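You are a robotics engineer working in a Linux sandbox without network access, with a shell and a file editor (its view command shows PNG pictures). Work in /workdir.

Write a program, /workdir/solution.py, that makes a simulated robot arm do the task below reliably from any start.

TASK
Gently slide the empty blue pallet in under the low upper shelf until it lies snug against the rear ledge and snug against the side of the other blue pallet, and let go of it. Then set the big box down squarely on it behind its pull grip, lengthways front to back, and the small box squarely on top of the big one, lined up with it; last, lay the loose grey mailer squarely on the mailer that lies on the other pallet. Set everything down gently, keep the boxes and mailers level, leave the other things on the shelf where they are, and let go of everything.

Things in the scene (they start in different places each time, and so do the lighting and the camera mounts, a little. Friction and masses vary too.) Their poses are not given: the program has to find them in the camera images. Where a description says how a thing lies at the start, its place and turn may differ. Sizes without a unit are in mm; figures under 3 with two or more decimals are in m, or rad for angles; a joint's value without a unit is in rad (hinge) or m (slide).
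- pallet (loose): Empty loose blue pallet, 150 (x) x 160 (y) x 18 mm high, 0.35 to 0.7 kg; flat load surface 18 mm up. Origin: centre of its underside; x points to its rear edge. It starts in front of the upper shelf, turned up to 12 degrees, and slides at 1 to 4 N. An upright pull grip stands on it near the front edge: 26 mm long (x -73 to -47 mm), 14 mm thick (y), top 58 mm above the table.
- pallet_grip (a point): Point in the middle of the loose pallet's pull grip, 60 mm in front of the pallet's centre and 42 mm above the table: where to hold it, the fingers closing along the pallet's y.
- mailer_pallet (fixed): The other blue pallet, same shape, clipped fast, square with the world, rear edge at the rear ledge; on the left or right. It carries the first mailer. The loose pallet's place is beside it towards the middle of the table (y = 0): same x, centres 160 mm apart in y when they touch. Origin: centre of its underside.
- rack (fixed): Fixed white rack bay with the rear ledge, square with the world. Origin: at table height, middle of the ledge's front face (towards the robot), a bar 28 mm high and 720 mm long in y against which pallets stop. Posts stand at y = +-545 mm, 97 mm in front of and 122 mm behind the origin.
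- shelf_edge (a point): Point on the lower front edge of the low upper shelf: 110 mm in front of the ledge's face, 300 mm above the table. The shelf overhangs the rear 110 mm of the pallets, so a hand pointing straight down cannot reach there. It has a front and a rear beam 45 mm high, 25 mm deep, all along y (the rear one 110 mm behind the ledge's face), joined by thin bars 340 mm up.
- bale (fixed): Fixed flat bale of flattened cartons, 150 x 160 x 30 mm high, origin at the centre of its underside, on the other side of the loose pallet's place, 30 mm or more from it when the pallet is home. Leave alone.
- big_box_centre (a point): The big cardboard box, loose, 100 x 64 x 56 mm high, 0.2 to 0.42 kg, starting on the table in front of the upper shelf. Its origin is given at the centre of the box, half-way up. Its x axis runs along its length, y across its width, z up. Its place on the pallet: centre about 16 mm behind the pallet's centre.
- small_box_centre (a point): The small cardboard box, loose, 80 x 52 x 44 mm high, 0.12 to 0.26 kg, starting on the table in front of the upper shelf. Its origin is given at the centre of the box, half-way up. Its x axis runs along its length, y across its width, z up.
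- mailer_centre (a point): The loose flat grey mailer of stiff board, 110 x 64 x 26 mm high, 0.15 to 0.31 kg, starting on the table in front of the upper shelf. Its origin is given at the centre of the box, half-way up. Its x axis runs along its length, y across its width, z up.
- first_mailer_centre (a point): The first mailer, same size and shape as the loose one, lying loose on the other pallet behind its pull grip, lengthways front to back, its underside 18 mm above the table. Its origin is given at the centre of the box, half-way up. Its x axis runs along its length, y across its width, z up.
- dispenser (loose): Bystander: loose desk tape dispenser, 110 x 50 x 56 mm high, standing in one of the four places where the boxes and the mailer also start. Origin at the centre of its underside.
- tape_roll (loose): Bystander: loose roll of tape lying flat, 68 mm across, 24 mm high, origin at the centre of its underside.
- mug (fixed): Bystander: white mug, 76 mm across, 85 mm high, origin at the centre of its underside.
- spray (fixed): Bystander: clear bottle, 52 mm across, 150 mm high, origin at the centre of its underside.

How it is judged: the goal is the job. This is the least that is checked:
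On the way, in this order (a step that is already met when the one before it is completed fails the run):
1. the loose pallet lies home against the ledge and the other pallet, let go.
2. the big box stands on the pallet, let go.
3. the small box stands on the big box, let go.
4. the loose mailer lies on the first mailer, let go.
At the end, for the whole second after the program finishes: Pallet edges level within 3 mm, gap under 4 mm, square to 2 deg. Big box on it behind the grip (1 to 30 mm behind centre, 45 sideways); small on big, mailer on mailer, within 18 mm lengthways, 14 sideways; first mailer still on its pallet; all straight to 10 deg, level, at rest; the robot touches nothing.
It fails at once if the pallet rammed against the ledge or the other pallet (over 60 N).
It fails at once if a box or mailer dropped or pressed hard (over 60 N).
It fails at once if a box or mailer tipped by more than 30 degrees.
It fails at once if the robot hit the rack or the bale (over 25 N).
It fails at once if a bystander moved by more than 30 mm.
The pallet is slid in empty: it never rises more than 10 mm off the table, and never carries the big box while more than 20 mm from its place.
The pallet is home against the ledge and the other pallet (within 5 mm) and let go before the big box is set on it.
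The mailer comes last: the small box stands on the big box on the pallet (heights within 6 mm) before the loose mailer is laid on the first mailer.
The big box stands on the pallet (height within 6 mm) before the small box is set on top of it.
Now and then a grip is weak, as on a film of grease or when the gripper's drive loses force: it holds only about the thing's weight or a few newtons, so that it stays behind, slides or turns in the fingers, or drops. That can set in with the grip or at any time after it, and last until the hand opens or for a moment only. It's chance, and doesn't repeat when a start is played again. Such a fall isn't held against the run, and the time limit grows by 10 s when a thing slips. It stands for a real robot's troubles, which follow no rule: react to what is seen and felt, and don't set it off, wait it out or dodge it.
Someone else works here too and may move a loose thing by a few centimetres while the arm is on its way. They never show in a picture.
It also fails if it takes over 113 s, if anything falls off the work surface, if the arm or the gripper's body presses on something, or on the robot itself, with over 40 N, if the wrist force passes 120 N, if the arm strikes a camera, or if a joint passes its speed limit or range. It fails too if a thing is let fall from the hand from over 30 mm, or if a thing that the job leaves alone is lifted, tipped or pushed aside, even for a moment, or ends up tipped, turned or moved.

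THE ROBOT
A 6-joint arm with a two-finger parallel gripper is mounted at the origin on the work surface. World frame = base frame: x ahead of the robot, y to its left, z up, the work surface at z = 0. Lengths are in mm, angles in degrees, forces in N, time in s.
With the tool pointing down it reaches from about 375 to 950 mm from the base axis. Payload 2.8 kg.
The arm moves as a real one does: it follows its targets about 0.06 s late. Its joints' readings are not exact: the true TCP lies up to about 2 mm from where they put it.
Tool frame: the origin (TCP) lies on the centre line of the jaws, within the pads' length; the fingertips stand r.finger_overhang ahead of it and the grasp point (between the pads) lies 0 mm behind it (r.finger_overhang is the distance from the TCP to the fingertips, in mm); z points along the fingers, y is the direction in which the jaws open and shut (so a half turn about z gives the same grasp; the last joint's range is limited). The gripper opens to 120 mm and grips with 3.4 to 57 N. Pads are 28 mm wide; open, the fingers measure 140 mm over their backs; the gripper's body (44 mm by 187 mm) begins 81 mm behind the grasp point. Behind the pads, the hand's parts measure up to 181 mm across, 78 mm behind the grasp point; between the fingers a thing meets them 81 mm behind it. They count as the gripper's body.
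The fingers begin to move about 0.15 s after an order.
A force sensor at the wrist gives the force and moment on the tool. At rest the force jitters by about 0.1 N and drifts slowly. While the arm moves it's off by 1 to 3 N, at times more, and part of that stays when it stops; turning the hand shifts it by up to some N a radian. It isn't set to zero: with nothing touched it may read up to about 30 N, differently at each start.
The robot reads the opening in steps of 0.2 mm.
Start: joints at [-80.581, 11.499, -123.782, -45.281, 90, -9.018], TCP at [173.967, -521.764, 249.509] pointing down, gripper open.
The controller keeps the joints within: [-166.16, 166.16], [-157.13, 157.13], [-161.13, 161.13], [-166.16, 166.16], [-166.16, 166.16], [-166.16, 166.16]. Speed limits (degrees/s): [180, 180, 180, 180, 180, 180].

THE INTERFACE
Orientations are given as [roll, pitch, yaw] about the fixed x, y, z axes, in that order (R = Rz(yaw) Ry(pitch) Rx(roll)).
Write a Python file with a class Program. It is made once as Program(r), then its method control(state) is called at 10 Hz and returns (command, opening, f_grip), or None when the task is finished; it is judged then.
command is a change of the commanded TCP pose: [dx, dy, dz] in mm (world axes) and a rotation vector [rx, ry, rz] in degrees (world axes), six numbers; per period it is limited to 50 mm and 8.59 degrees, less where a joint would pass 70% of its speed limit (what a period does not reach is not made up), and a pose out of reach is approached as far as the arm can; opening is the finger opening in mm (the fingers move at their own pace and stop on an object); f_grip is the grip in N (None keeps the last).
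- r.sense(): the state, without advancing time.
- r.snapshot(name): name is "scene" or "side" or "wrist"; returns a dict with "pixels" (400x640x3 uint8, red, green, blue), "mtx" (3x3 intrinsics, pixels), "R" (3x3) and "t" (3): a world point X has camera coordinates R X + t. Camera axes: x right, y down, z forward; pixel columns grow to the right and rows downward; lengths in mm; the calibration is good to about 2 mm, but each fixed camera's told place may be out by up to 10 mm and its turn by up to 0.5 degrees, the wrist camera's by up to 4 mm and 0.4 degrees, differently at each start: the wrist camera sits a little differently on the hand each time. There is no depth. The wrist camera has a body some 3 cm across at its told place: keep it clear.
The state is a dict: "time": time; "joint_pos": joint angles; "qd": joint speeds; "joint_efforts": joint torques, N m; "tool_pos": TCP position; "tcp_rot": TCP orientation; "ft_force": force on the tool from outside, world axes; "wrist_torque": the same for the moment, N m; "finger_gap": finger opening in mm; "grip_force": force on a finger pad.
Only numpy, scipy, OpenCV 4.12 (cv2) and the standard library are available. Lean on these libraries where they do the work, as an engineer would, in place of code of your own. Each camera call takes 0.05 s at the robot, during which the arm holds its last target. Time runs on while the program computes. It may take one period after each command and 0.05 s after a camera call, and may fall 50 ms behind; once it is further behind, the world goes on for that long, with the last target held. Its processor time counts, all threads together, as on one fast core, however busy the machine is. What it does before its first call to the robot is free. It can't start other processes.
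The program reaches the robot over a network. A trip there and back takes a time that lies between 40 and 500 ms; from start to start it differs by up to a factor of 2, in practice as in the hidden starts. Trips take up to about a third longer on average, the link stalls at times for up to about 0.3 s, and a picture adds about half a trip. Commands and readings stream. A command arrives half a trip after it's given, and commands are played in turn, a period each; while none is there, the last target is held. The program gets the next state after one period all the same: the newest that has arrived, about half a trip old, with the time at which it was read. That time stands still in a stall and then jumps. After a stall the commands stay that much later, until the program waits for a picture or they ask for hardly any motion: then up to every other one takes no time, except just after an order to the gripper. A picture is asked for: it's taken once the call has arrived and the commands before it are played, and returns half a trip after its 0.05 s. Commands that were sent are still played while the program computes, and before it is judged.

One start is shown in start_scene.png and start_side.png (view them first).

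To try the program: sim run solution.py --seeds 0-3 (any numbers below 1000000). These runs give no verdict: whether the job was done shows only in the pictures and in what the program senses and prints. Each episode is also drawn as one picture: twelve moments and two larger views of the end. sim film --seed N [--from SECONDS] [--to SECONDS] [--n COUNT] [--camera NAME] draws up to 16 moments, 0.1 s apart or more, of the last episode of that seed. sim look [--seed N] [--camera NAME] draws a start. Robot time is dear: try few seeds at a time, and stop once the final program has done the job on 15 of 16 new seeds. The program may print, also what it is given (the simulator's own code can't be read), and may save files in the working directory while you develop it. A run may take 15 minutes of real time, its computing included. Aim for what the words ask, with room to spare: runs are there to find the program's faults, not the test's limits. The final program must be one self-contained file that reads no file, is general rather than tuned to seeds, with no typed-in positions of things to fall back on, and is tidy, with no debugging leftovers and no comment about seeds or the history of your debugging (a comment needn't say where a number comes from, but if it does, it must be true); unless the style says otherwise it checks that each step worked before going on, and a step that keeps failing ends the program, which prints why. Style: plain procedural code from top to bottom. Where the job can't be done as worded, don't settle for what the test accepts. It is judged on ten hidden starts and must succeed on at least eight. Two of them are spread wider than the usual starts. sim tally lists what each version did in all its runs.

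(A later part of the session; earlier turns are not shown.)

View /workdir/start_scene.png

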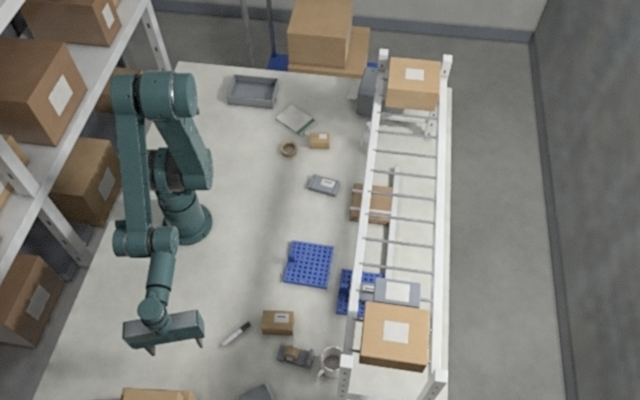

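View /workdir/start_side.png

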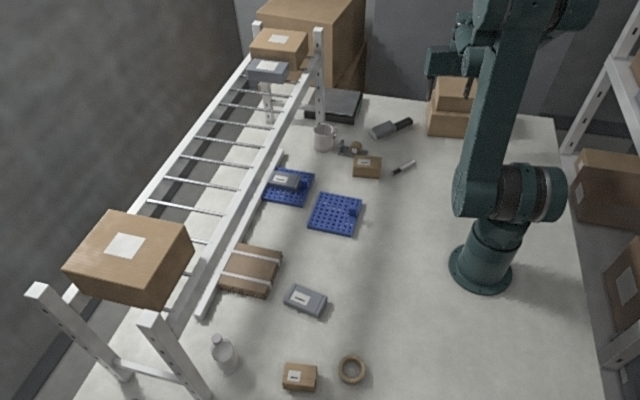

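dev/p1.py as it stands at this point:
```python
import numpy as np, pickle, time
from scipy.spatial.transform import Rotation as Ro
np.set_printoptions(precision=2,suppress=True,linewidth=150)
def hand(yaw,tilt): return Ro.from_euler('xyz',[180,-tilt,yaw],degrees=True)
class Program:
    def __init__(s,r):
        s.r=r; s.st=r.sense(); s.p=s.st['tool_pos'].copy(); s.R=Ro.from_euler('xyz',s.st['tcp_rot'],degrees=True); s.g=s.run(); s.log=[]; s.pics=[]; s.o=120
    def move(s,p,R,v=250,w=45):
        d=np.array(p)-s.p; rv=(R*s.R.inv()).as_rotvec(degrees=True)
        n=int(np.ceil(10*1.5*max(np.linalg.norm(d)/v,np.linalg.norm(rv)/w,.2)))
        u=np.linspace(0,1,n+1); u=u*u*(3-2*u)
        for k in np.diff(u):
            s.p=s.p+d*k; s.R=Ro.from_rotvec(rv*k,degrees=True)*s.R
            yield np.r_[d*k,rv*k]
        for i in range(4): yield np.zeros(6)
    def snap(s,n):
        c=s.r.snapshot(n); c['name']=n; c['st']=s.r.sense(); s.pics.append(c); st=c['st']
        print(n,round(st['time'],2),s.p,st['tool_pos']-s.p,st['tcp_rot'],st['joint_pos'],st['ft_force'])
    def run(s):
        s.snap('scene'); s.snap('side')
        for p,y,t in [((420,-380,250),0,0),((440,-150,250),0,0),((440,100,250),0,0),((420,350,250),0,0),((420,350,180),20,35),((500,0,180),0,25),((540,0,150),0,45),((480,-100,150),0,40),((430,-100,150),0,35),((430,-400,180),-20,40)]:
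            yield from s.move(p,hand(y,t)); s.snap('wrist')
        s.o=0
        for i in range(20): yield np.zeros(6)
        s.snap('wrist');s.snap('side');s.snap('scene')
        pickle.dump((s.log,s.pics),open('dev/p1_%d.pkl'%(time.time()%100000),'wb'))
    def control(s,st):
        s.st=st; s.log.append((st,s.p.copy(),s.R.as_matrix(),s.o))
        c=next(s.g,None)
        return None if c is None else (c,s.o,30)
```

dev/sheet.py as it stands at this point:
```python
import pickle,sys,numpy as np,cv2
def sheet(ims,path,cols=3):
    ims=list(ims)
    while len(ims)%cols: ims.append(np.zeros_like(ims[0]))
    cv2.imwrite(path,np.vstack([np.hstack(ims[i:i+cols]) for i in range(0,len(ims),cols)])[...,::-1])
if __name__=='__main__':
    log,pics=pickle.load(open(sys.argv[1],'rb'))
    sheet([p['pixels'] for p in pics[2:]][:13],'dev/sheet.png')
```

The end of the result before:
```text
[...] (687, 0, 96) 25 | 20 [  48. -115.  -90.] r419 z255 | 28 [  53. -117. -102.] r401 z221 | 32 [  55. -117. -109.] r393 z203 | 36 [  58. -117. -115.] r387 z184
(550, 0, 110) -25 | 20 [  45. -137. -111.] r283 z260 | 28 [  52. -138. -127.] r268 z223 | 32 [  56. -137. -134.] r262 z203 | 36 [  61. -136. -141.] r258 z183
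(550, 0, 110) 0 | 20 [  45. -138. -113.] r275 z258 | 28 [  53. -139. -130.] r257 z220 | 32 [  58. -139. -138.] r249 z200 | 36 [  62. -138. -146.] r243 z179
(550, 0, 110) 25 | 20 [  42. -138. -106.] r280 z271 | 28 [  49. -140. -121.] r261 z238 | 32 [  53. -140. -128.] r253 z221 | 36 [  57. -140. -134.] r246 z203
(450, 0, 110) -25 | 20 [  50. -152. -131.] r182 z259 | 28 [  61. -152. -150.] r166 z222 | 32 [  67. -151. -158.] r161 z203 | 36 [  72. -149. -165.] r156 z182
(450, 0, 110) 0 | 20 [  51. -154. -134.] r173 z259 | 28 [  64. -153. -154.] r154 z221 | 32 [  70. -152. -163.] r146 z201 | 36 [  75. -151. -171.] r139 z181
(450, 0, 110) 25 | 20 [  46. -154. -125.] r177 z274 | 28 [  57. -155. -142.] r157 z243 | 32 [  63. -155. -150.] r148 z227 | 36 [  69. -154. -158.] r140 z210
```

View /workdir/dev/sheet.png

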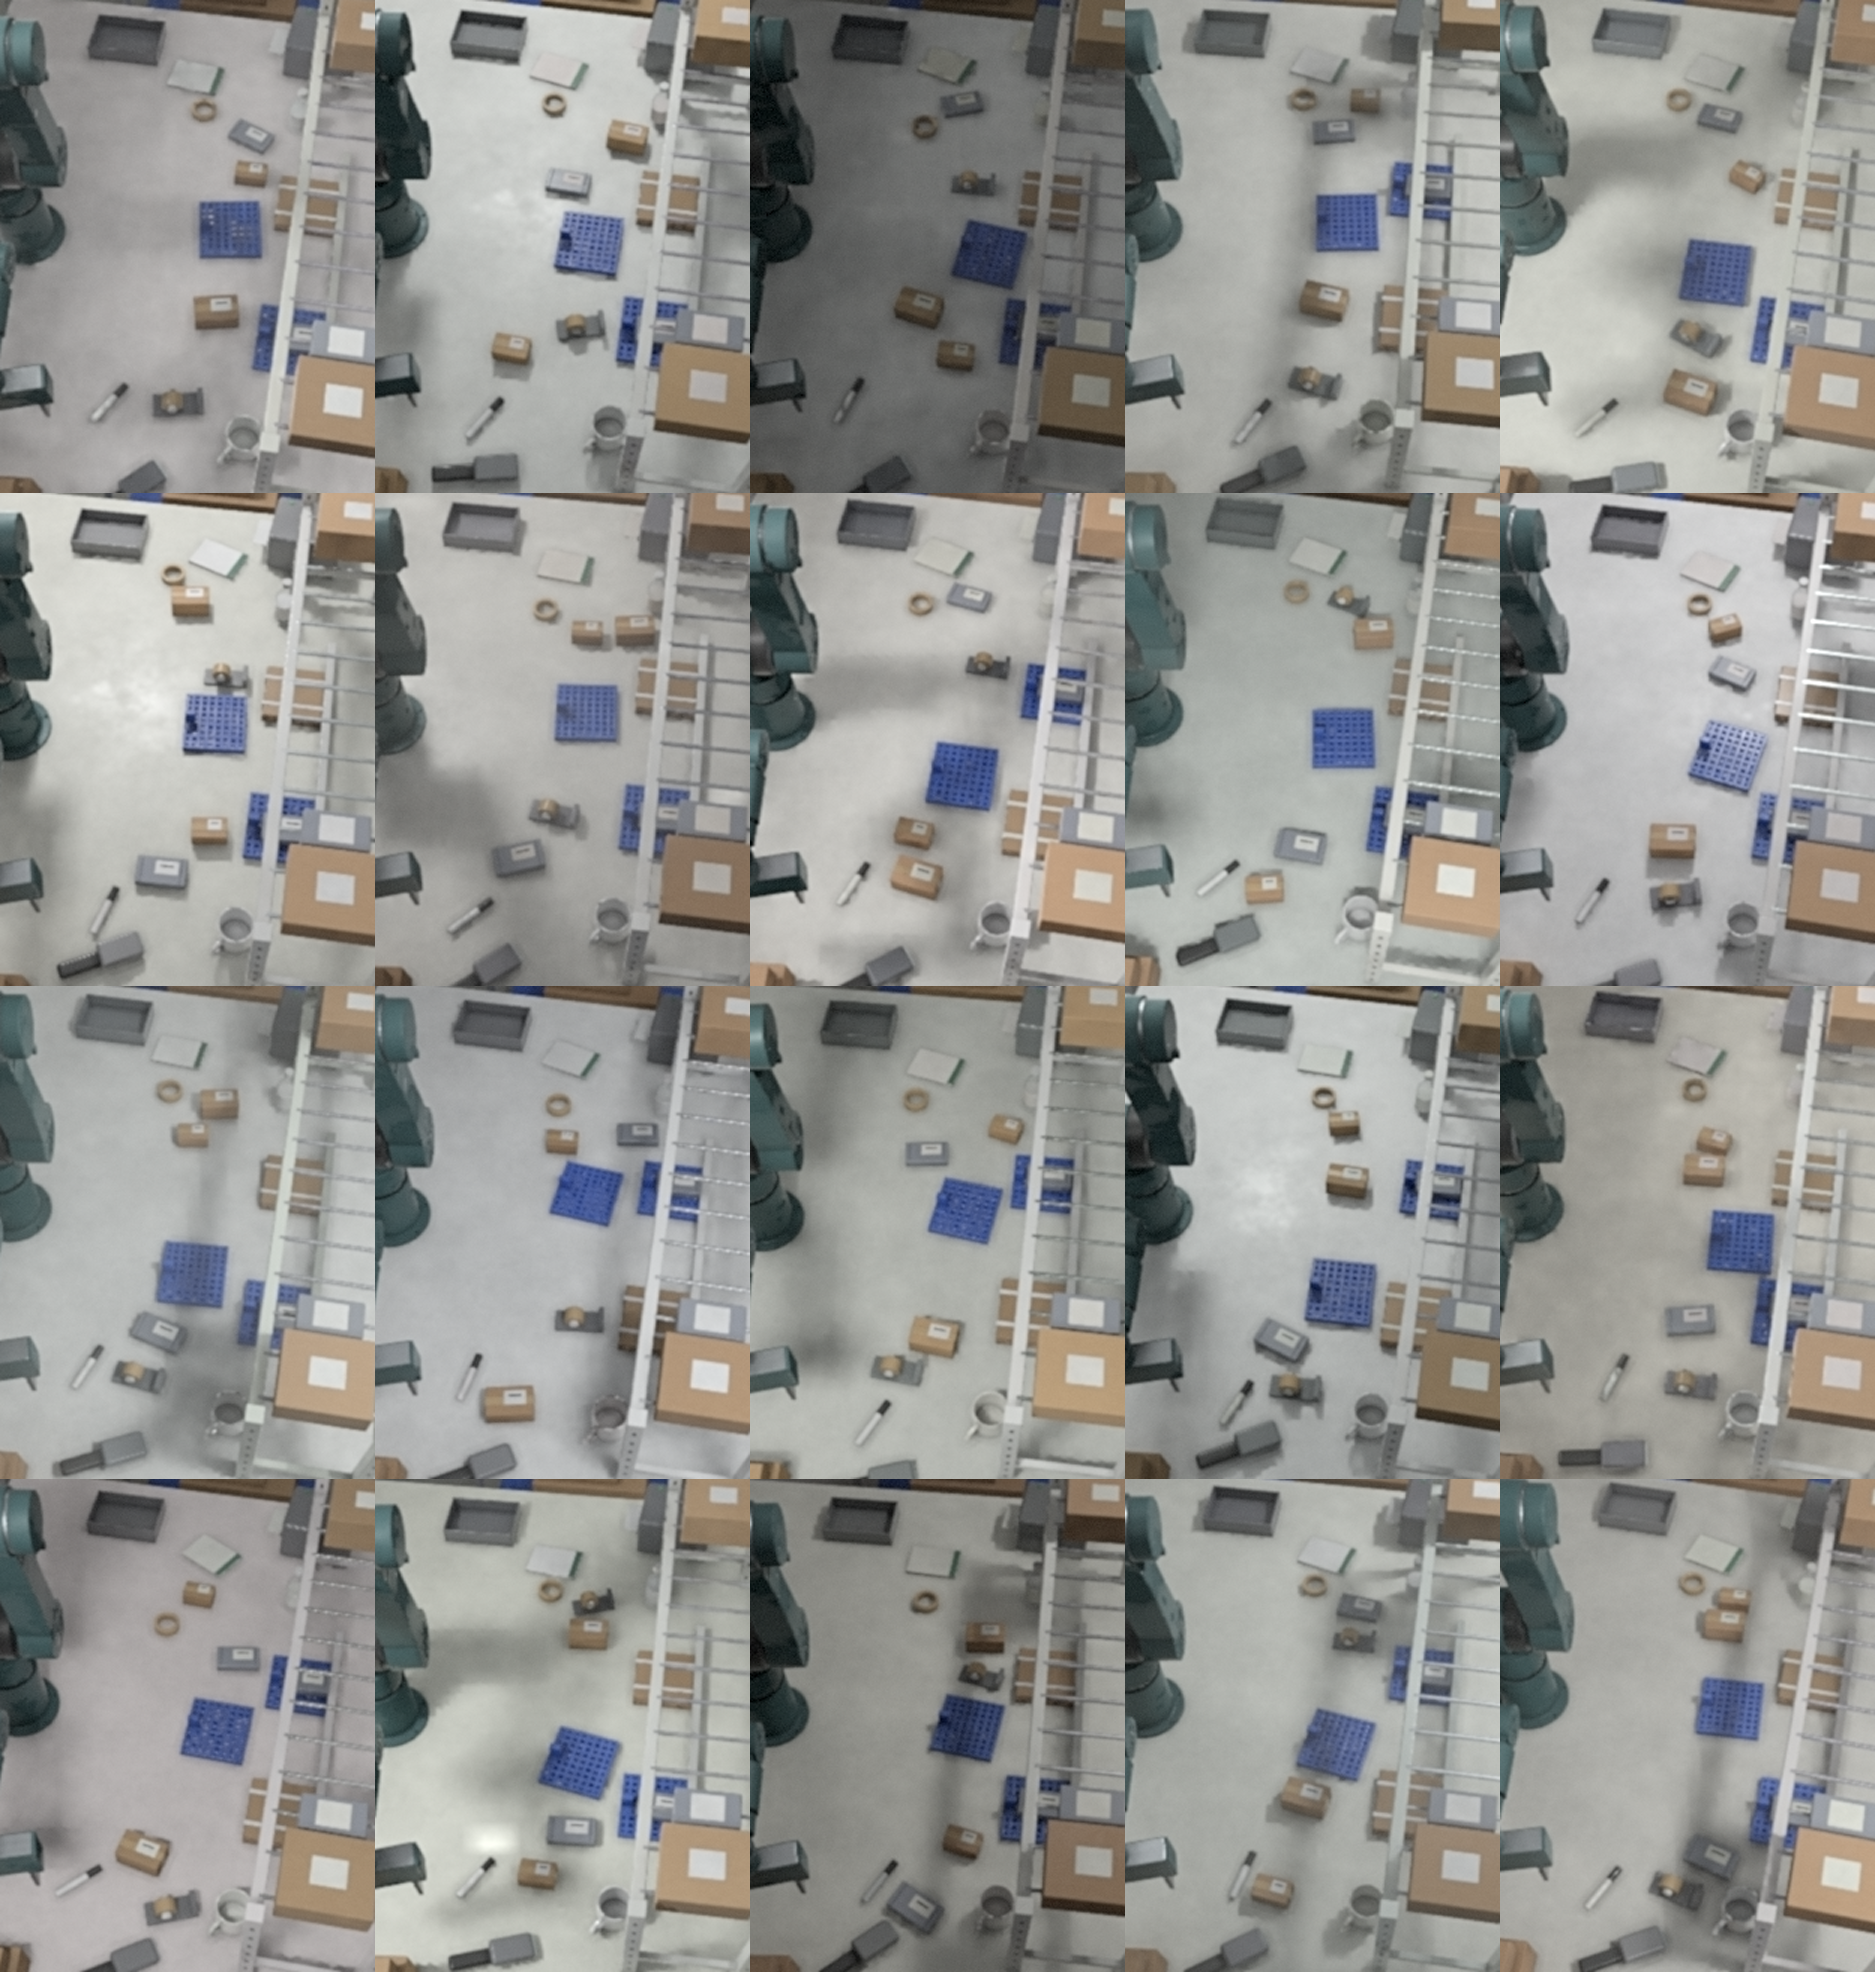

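```bash
cd /workdir; python3 - <<'E'
s=open('dev/p1.py').read()
a=s.index("    def run(s):"); b=s.index("    def control")
s=s[:a]+'''    def run(s):
        s.p=np.array([173.967,-521.764,249.509]); s.R=hand(-71.563,0); s.o=0
        for p,y,t in [((440,-300,280),0,14),((440,0,280),0,14),((440,300,280),0,14),((470,230,130),0,30),((500,0,130),0,30)]:
            yield from s.move(p,hand(y,t),350,70); s.snap('wrist')
        s.snap('side'); s.snap('scene')
        pickle.dump((s.log,s.pics),open('dev/p2_%d.pkl'%(s.pics[-1]['t'][0]*100%10000),'wb'))
'''+s[b:]
open('dev/p2.py','w').write(s)
E
for s in 6 9 12 20 23; do sim run dev/p2.py --seeds $s | grep -v "^    \(scene\|side\)"; mv dev/p2_*.pkl dev/s2_$s.pkl; done
python3 - <<'E'
import sys; sys.path.insert(0,'dev')
from sheet import *
P=[pickle.load(open(f'dev/s2_{s}.pkl','rb'))[1] for s in (6,9,12,20,23)]
sheet([p['pixels'] for q in P for p in q[:3]],'dev/sheet.png')
sheet([p['pixels'] for q in P for p in q[3:6]],'dev/sheet2.png')
from scipy.spatial.transform import Rotation as Ro
for q in P:
    w=q[0]; st=w['st'];T=Ro.from_euler('xyz',st['tcp_rot'],degrees=True).as_matrix(); print(T.T@(-w['R'].T@w['t']-st['tool_pos']),Ro.from_matrix(T.T@w['R'].T).as_euler('xyz',degrees=True),w['mtx'].ravel()[[0,2,5]])
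E
```

View /workdir/dev/sheet.png

View /workdir/dev/sheet2.png

```text
seed 6: ran (11.2 s)
  peaks (forces smoothed over 0.04 s; joint_speed as a share of its limit): {'wrist_N': 3.11, 'joint_speed': 0.7}
  printed:
    wrist 2.2 [ 440. -300.  280.] [-0.13 -0.01 -0.04] [-179.99  -13.99   -0.01] [ -48.15    5.46 -133.38  -58.28  100.37  -47.28] [-5.93  7.31  0.37]
    wrist 4.18 [440.  -0. 280.] [0.14 0.76 0.46] [-180.    -14.07    0.1 ] [ -12.86   -6.29 -148.45  -65.89   93.13  -12.59] [-5.69  7.17  0.41]
    wrist 6.15 [440. 300. 280.] [ 0.17 -0.48  0.02] [-180.    -14.02   -0.06] [  27.72    7.18 -133.82  -63.46   83.52   27.07] [-5.76  7.28  0.45]
    wrist 7.62 [470. 230. 130.] [0.88 2.32 2.34] [-179.94  -29.78   -0.  ] [  21.34   50.49 -142.49 -131.05   79.65   18.73] [-5.    7.19 -0.06]
    wrist 9.29 [500.  -0. 130.] [-1.19  0.85  2.42] [-179.97  -29.62   -0.1 ] [ -12.78   53.91 -148.03 -140.94   96.26  -11.07] [-5.25  7.04  0.09]
seed 6 drawn, picture: /workdir/pics/film_3_6.png
1 run
seed 9: ran (11.17 s)
  peaks (forces smoothed over 0.04 s; joint_speed as a share of its limit): {'wrist_N': 3.11, 'joint_speed': 0.7}; upsets: ['pallet was moved 22 mm at 7.1 s']
  printed:
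    wrist 2.22 [ 440. -300.  280.] [-0.14 -0.05 -0.04] [-180.    -13.99   -0.01] [ -48.15    5.46 -133.38  -58.28  100.37  -47.28] [-3.94 -0.35 -4.38]
    wrist 4.17 [440.  -0. 280.] [0.13 0.77 0.33] [-179.99  -14.05    0.1 ] [ -12.87   -6.27 -148.45  -65.88   93.13  -12.59] [-3.88 -0.07 -4.36]
    wrist 6.13 [440. 300. 280.] [ 0.17 -0.53  0.02] [-179.99  -14.02   -0.07] [  27.71    7.18 -133.83  -63.46   83.53   27.07] [-3.93 -0.04 -4.4 ]
    wrist 7.61 [470. 230. 130.] [0.88 2.32 2.34] [-179.94  -29.78   -0.01] [  21.34   50.49 -142.49 -131.05   79.65   18.73] [-4.19  0.04 -3.8 ]
    wrist 9.28 [500.  -0. 130.] [-1.21  0.84  2.42] [-179.97  -29.61   -0.1 ] [ -12.78   53.91 -148.04 -140.94   96.26  -11.07] [-4.3   0.03 -3.85]
seed 9 drawn, picture: /workdir/pics/film_4_9.png
1 run
seed 12: ran (11.22 s)
  peaks (forces smoothed over 0.04 s; joint_speed as a share of its limit): {'wrist_N': 3.11, 'joint_speed': 0.7}
  printed:
    wrist 2.21 [ 440. -300.  280.] [-0.15 -0.03 -0.04] [-180.    -13.99   -0.01] [ -48.15    5.46 -133.38  -58.28  100.37  -47.28] [ 3.07  7.01 -2.  ]
    wrist 4.17 [440.  -0. 280.] [0.13 0.78 0.29] [-179.99  -14.04    0.1 ] [ -12.86   -6.26 -148.45  -65.89   93.14  -12.59] [ 2.85  6.96 -1.87]
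    wrist 6.15 [440. 300. 280.] [ 0.2  -0.55  0.04] [-179.99  -14.02   -0.07] [  27.71    7.18 -133.82  -63.46   83.52   27.07] [ 3.29  6.6  -1.67]
    wrist 7.63 [470. 230. 130.] [0.83 2.29 2.35] [-179.94  -29.77   -0.  ] [  21.33   50.49 -142.5  -131.05   79.65   18.73] [ 3.25  6.89 -1.35]
    wrist 9.32 [500.  -0. 130.] [-1.01  0.75  2.46] [-179.98  -29.63   -0.1 ] [ -12.79   53.91 -148.01 -140.94   96.25  -11.07] [ 3.44  6.77 -1.58]
seed 12 drawn, picture: /workdir/pics/film_5_12.png
1 run
seed 20: ran (11.39 s)
  peaks (forces smoothed over 0.04 s; joint_speed as a share of its limit): {'wrist_N': 3.11, 'joint_speed': 0.7}; upsets: ['pallet was moved 26 mm at 3.1 s']
  printed:
    wrist 2.22 [ 440. -300.  280.] [-0.14 -0.04 -0.03] [-180.    -13.99   -0.01] [ -48.15    5.46 -133.38  -58.28  100.37  -47.28] [ 3.46 -4.26  0.6 ]
    wrist 4.22 [440.  -0. 280.] [0.12 0.73 0.26] [-180.    -14.04    0.1 ] [ -12.87   -6.26 -148.45  -65.88   93.12  -12.59] [ 4.03 -4.49  0.62]
    wrist 6.22 [440. 300. 280.] [ 0.11 -0.39  0.02] [-179.99  -14.01   -0.05] [  27.73    7.18 -133.82  -63.46   83.53   27.07] [ 3.97 -4.41  0.8 ]
    wrist 7.72 [470. 230. 130.] [0.83 2.28 2.35] [-179.94  -29.77   -0.01] [  21.33   50.49 -142.5  -131.05   79.65   18.73] [ 3.61 -3.97 -0.71]
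    wrist 9.42 [500.  -0. 130.] [-1.    0.77  2.47] [-179.98  -29.64   -0.1 ] [ -12.79   53.91 -148.01 -140.94   96.25  -11.07] [ 3.73 -4.22 -0.06]
seed 20 drawn, picture: /workdir/pics/film_6_20.png
1 run
seed 23: ran (11.3 s)
  peaks (forces smoothed over 0.04 s; joint_speed as a share of its limit): {'wrist_N': 3.11, 'joint_speed': 0.7}; upsets: ['pallet was moved 27 mm at 3.5 s']
  printed:
    wrist 2.2 [ 440. -300.  280.] [-0.13 -0.02 -0.03] [-180.    -13.99   -0.01] [ -48.15    5.46 -133.38  -58.28  100.38  -47.28] [-10.91   7.42  -0.86]
    wrist 4.18 [440.  -0. 280.] [0.13 0.76 0.25] [-179.98  -14.04    0.1 ] [ -12.87   -6.26 -148.45  -65.88   93.13  -12.59] [-10.72   7.62  -0.47]
    wrist 6.17 [440. 300. 280.] [ 0.19 -0.52  0.04] [-180.    -14.02   -0.06] [  27.72    7.18 -133.82  -63.46   83.52   27.07] [-10.89   7.19  -0.61]
    wrist 7.68 [470. 230. 130.] [0.65 2.1  2.39] [-179.95  -29.76   -0.01] [  21.32   50.47 -142.53 -131.06   79.65   18.73] [-10.48   7.43  -0.64]
    wrist 9.38 [500.  -0. 130.] [-0.88  0.73  2.51] [-179.99  -29.65   -0.1 ] [ -12.79   53.91 -147.99 -140.94   96.25  -11.07] [-10.46   7.59  -0.27]
seed 23 drawn, picture: /workdir/pics/film_7_23.png
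1 run
[  70.71826587  -14.66262723 -151.01001785] [-1.46541055e+01 -5.48344846e-02  8.99635774e+01] [316.80133151 322.05883984 200.36542641]
[  70.71103547  -14.66947927 -150.99709048] [-1.46572222e+01 -5.52784628e-02  8.99648759e+01] [316.80133151 322.05883984 200.36542641]
[  70.719863    -14.66801396 -151.00958685] [-1.46549564e+01 -5.54365628e-02  8.99638890e+01] [316.80133151 322.05883984 200.36542641]
[  70.71754961  -14.67089429 -150.99671332] [-1.46568121e+01 -5.55950249e-02  8.99643915e+01] [316.80133151 322.05883984 200.36542641]
[  70.7231078   -14.67901595 -150.99846067] [-1.46549019e+01 -5.65564715e-02  8.99631737e+01] [316.80133151 322.05883984 200.36542641]
```

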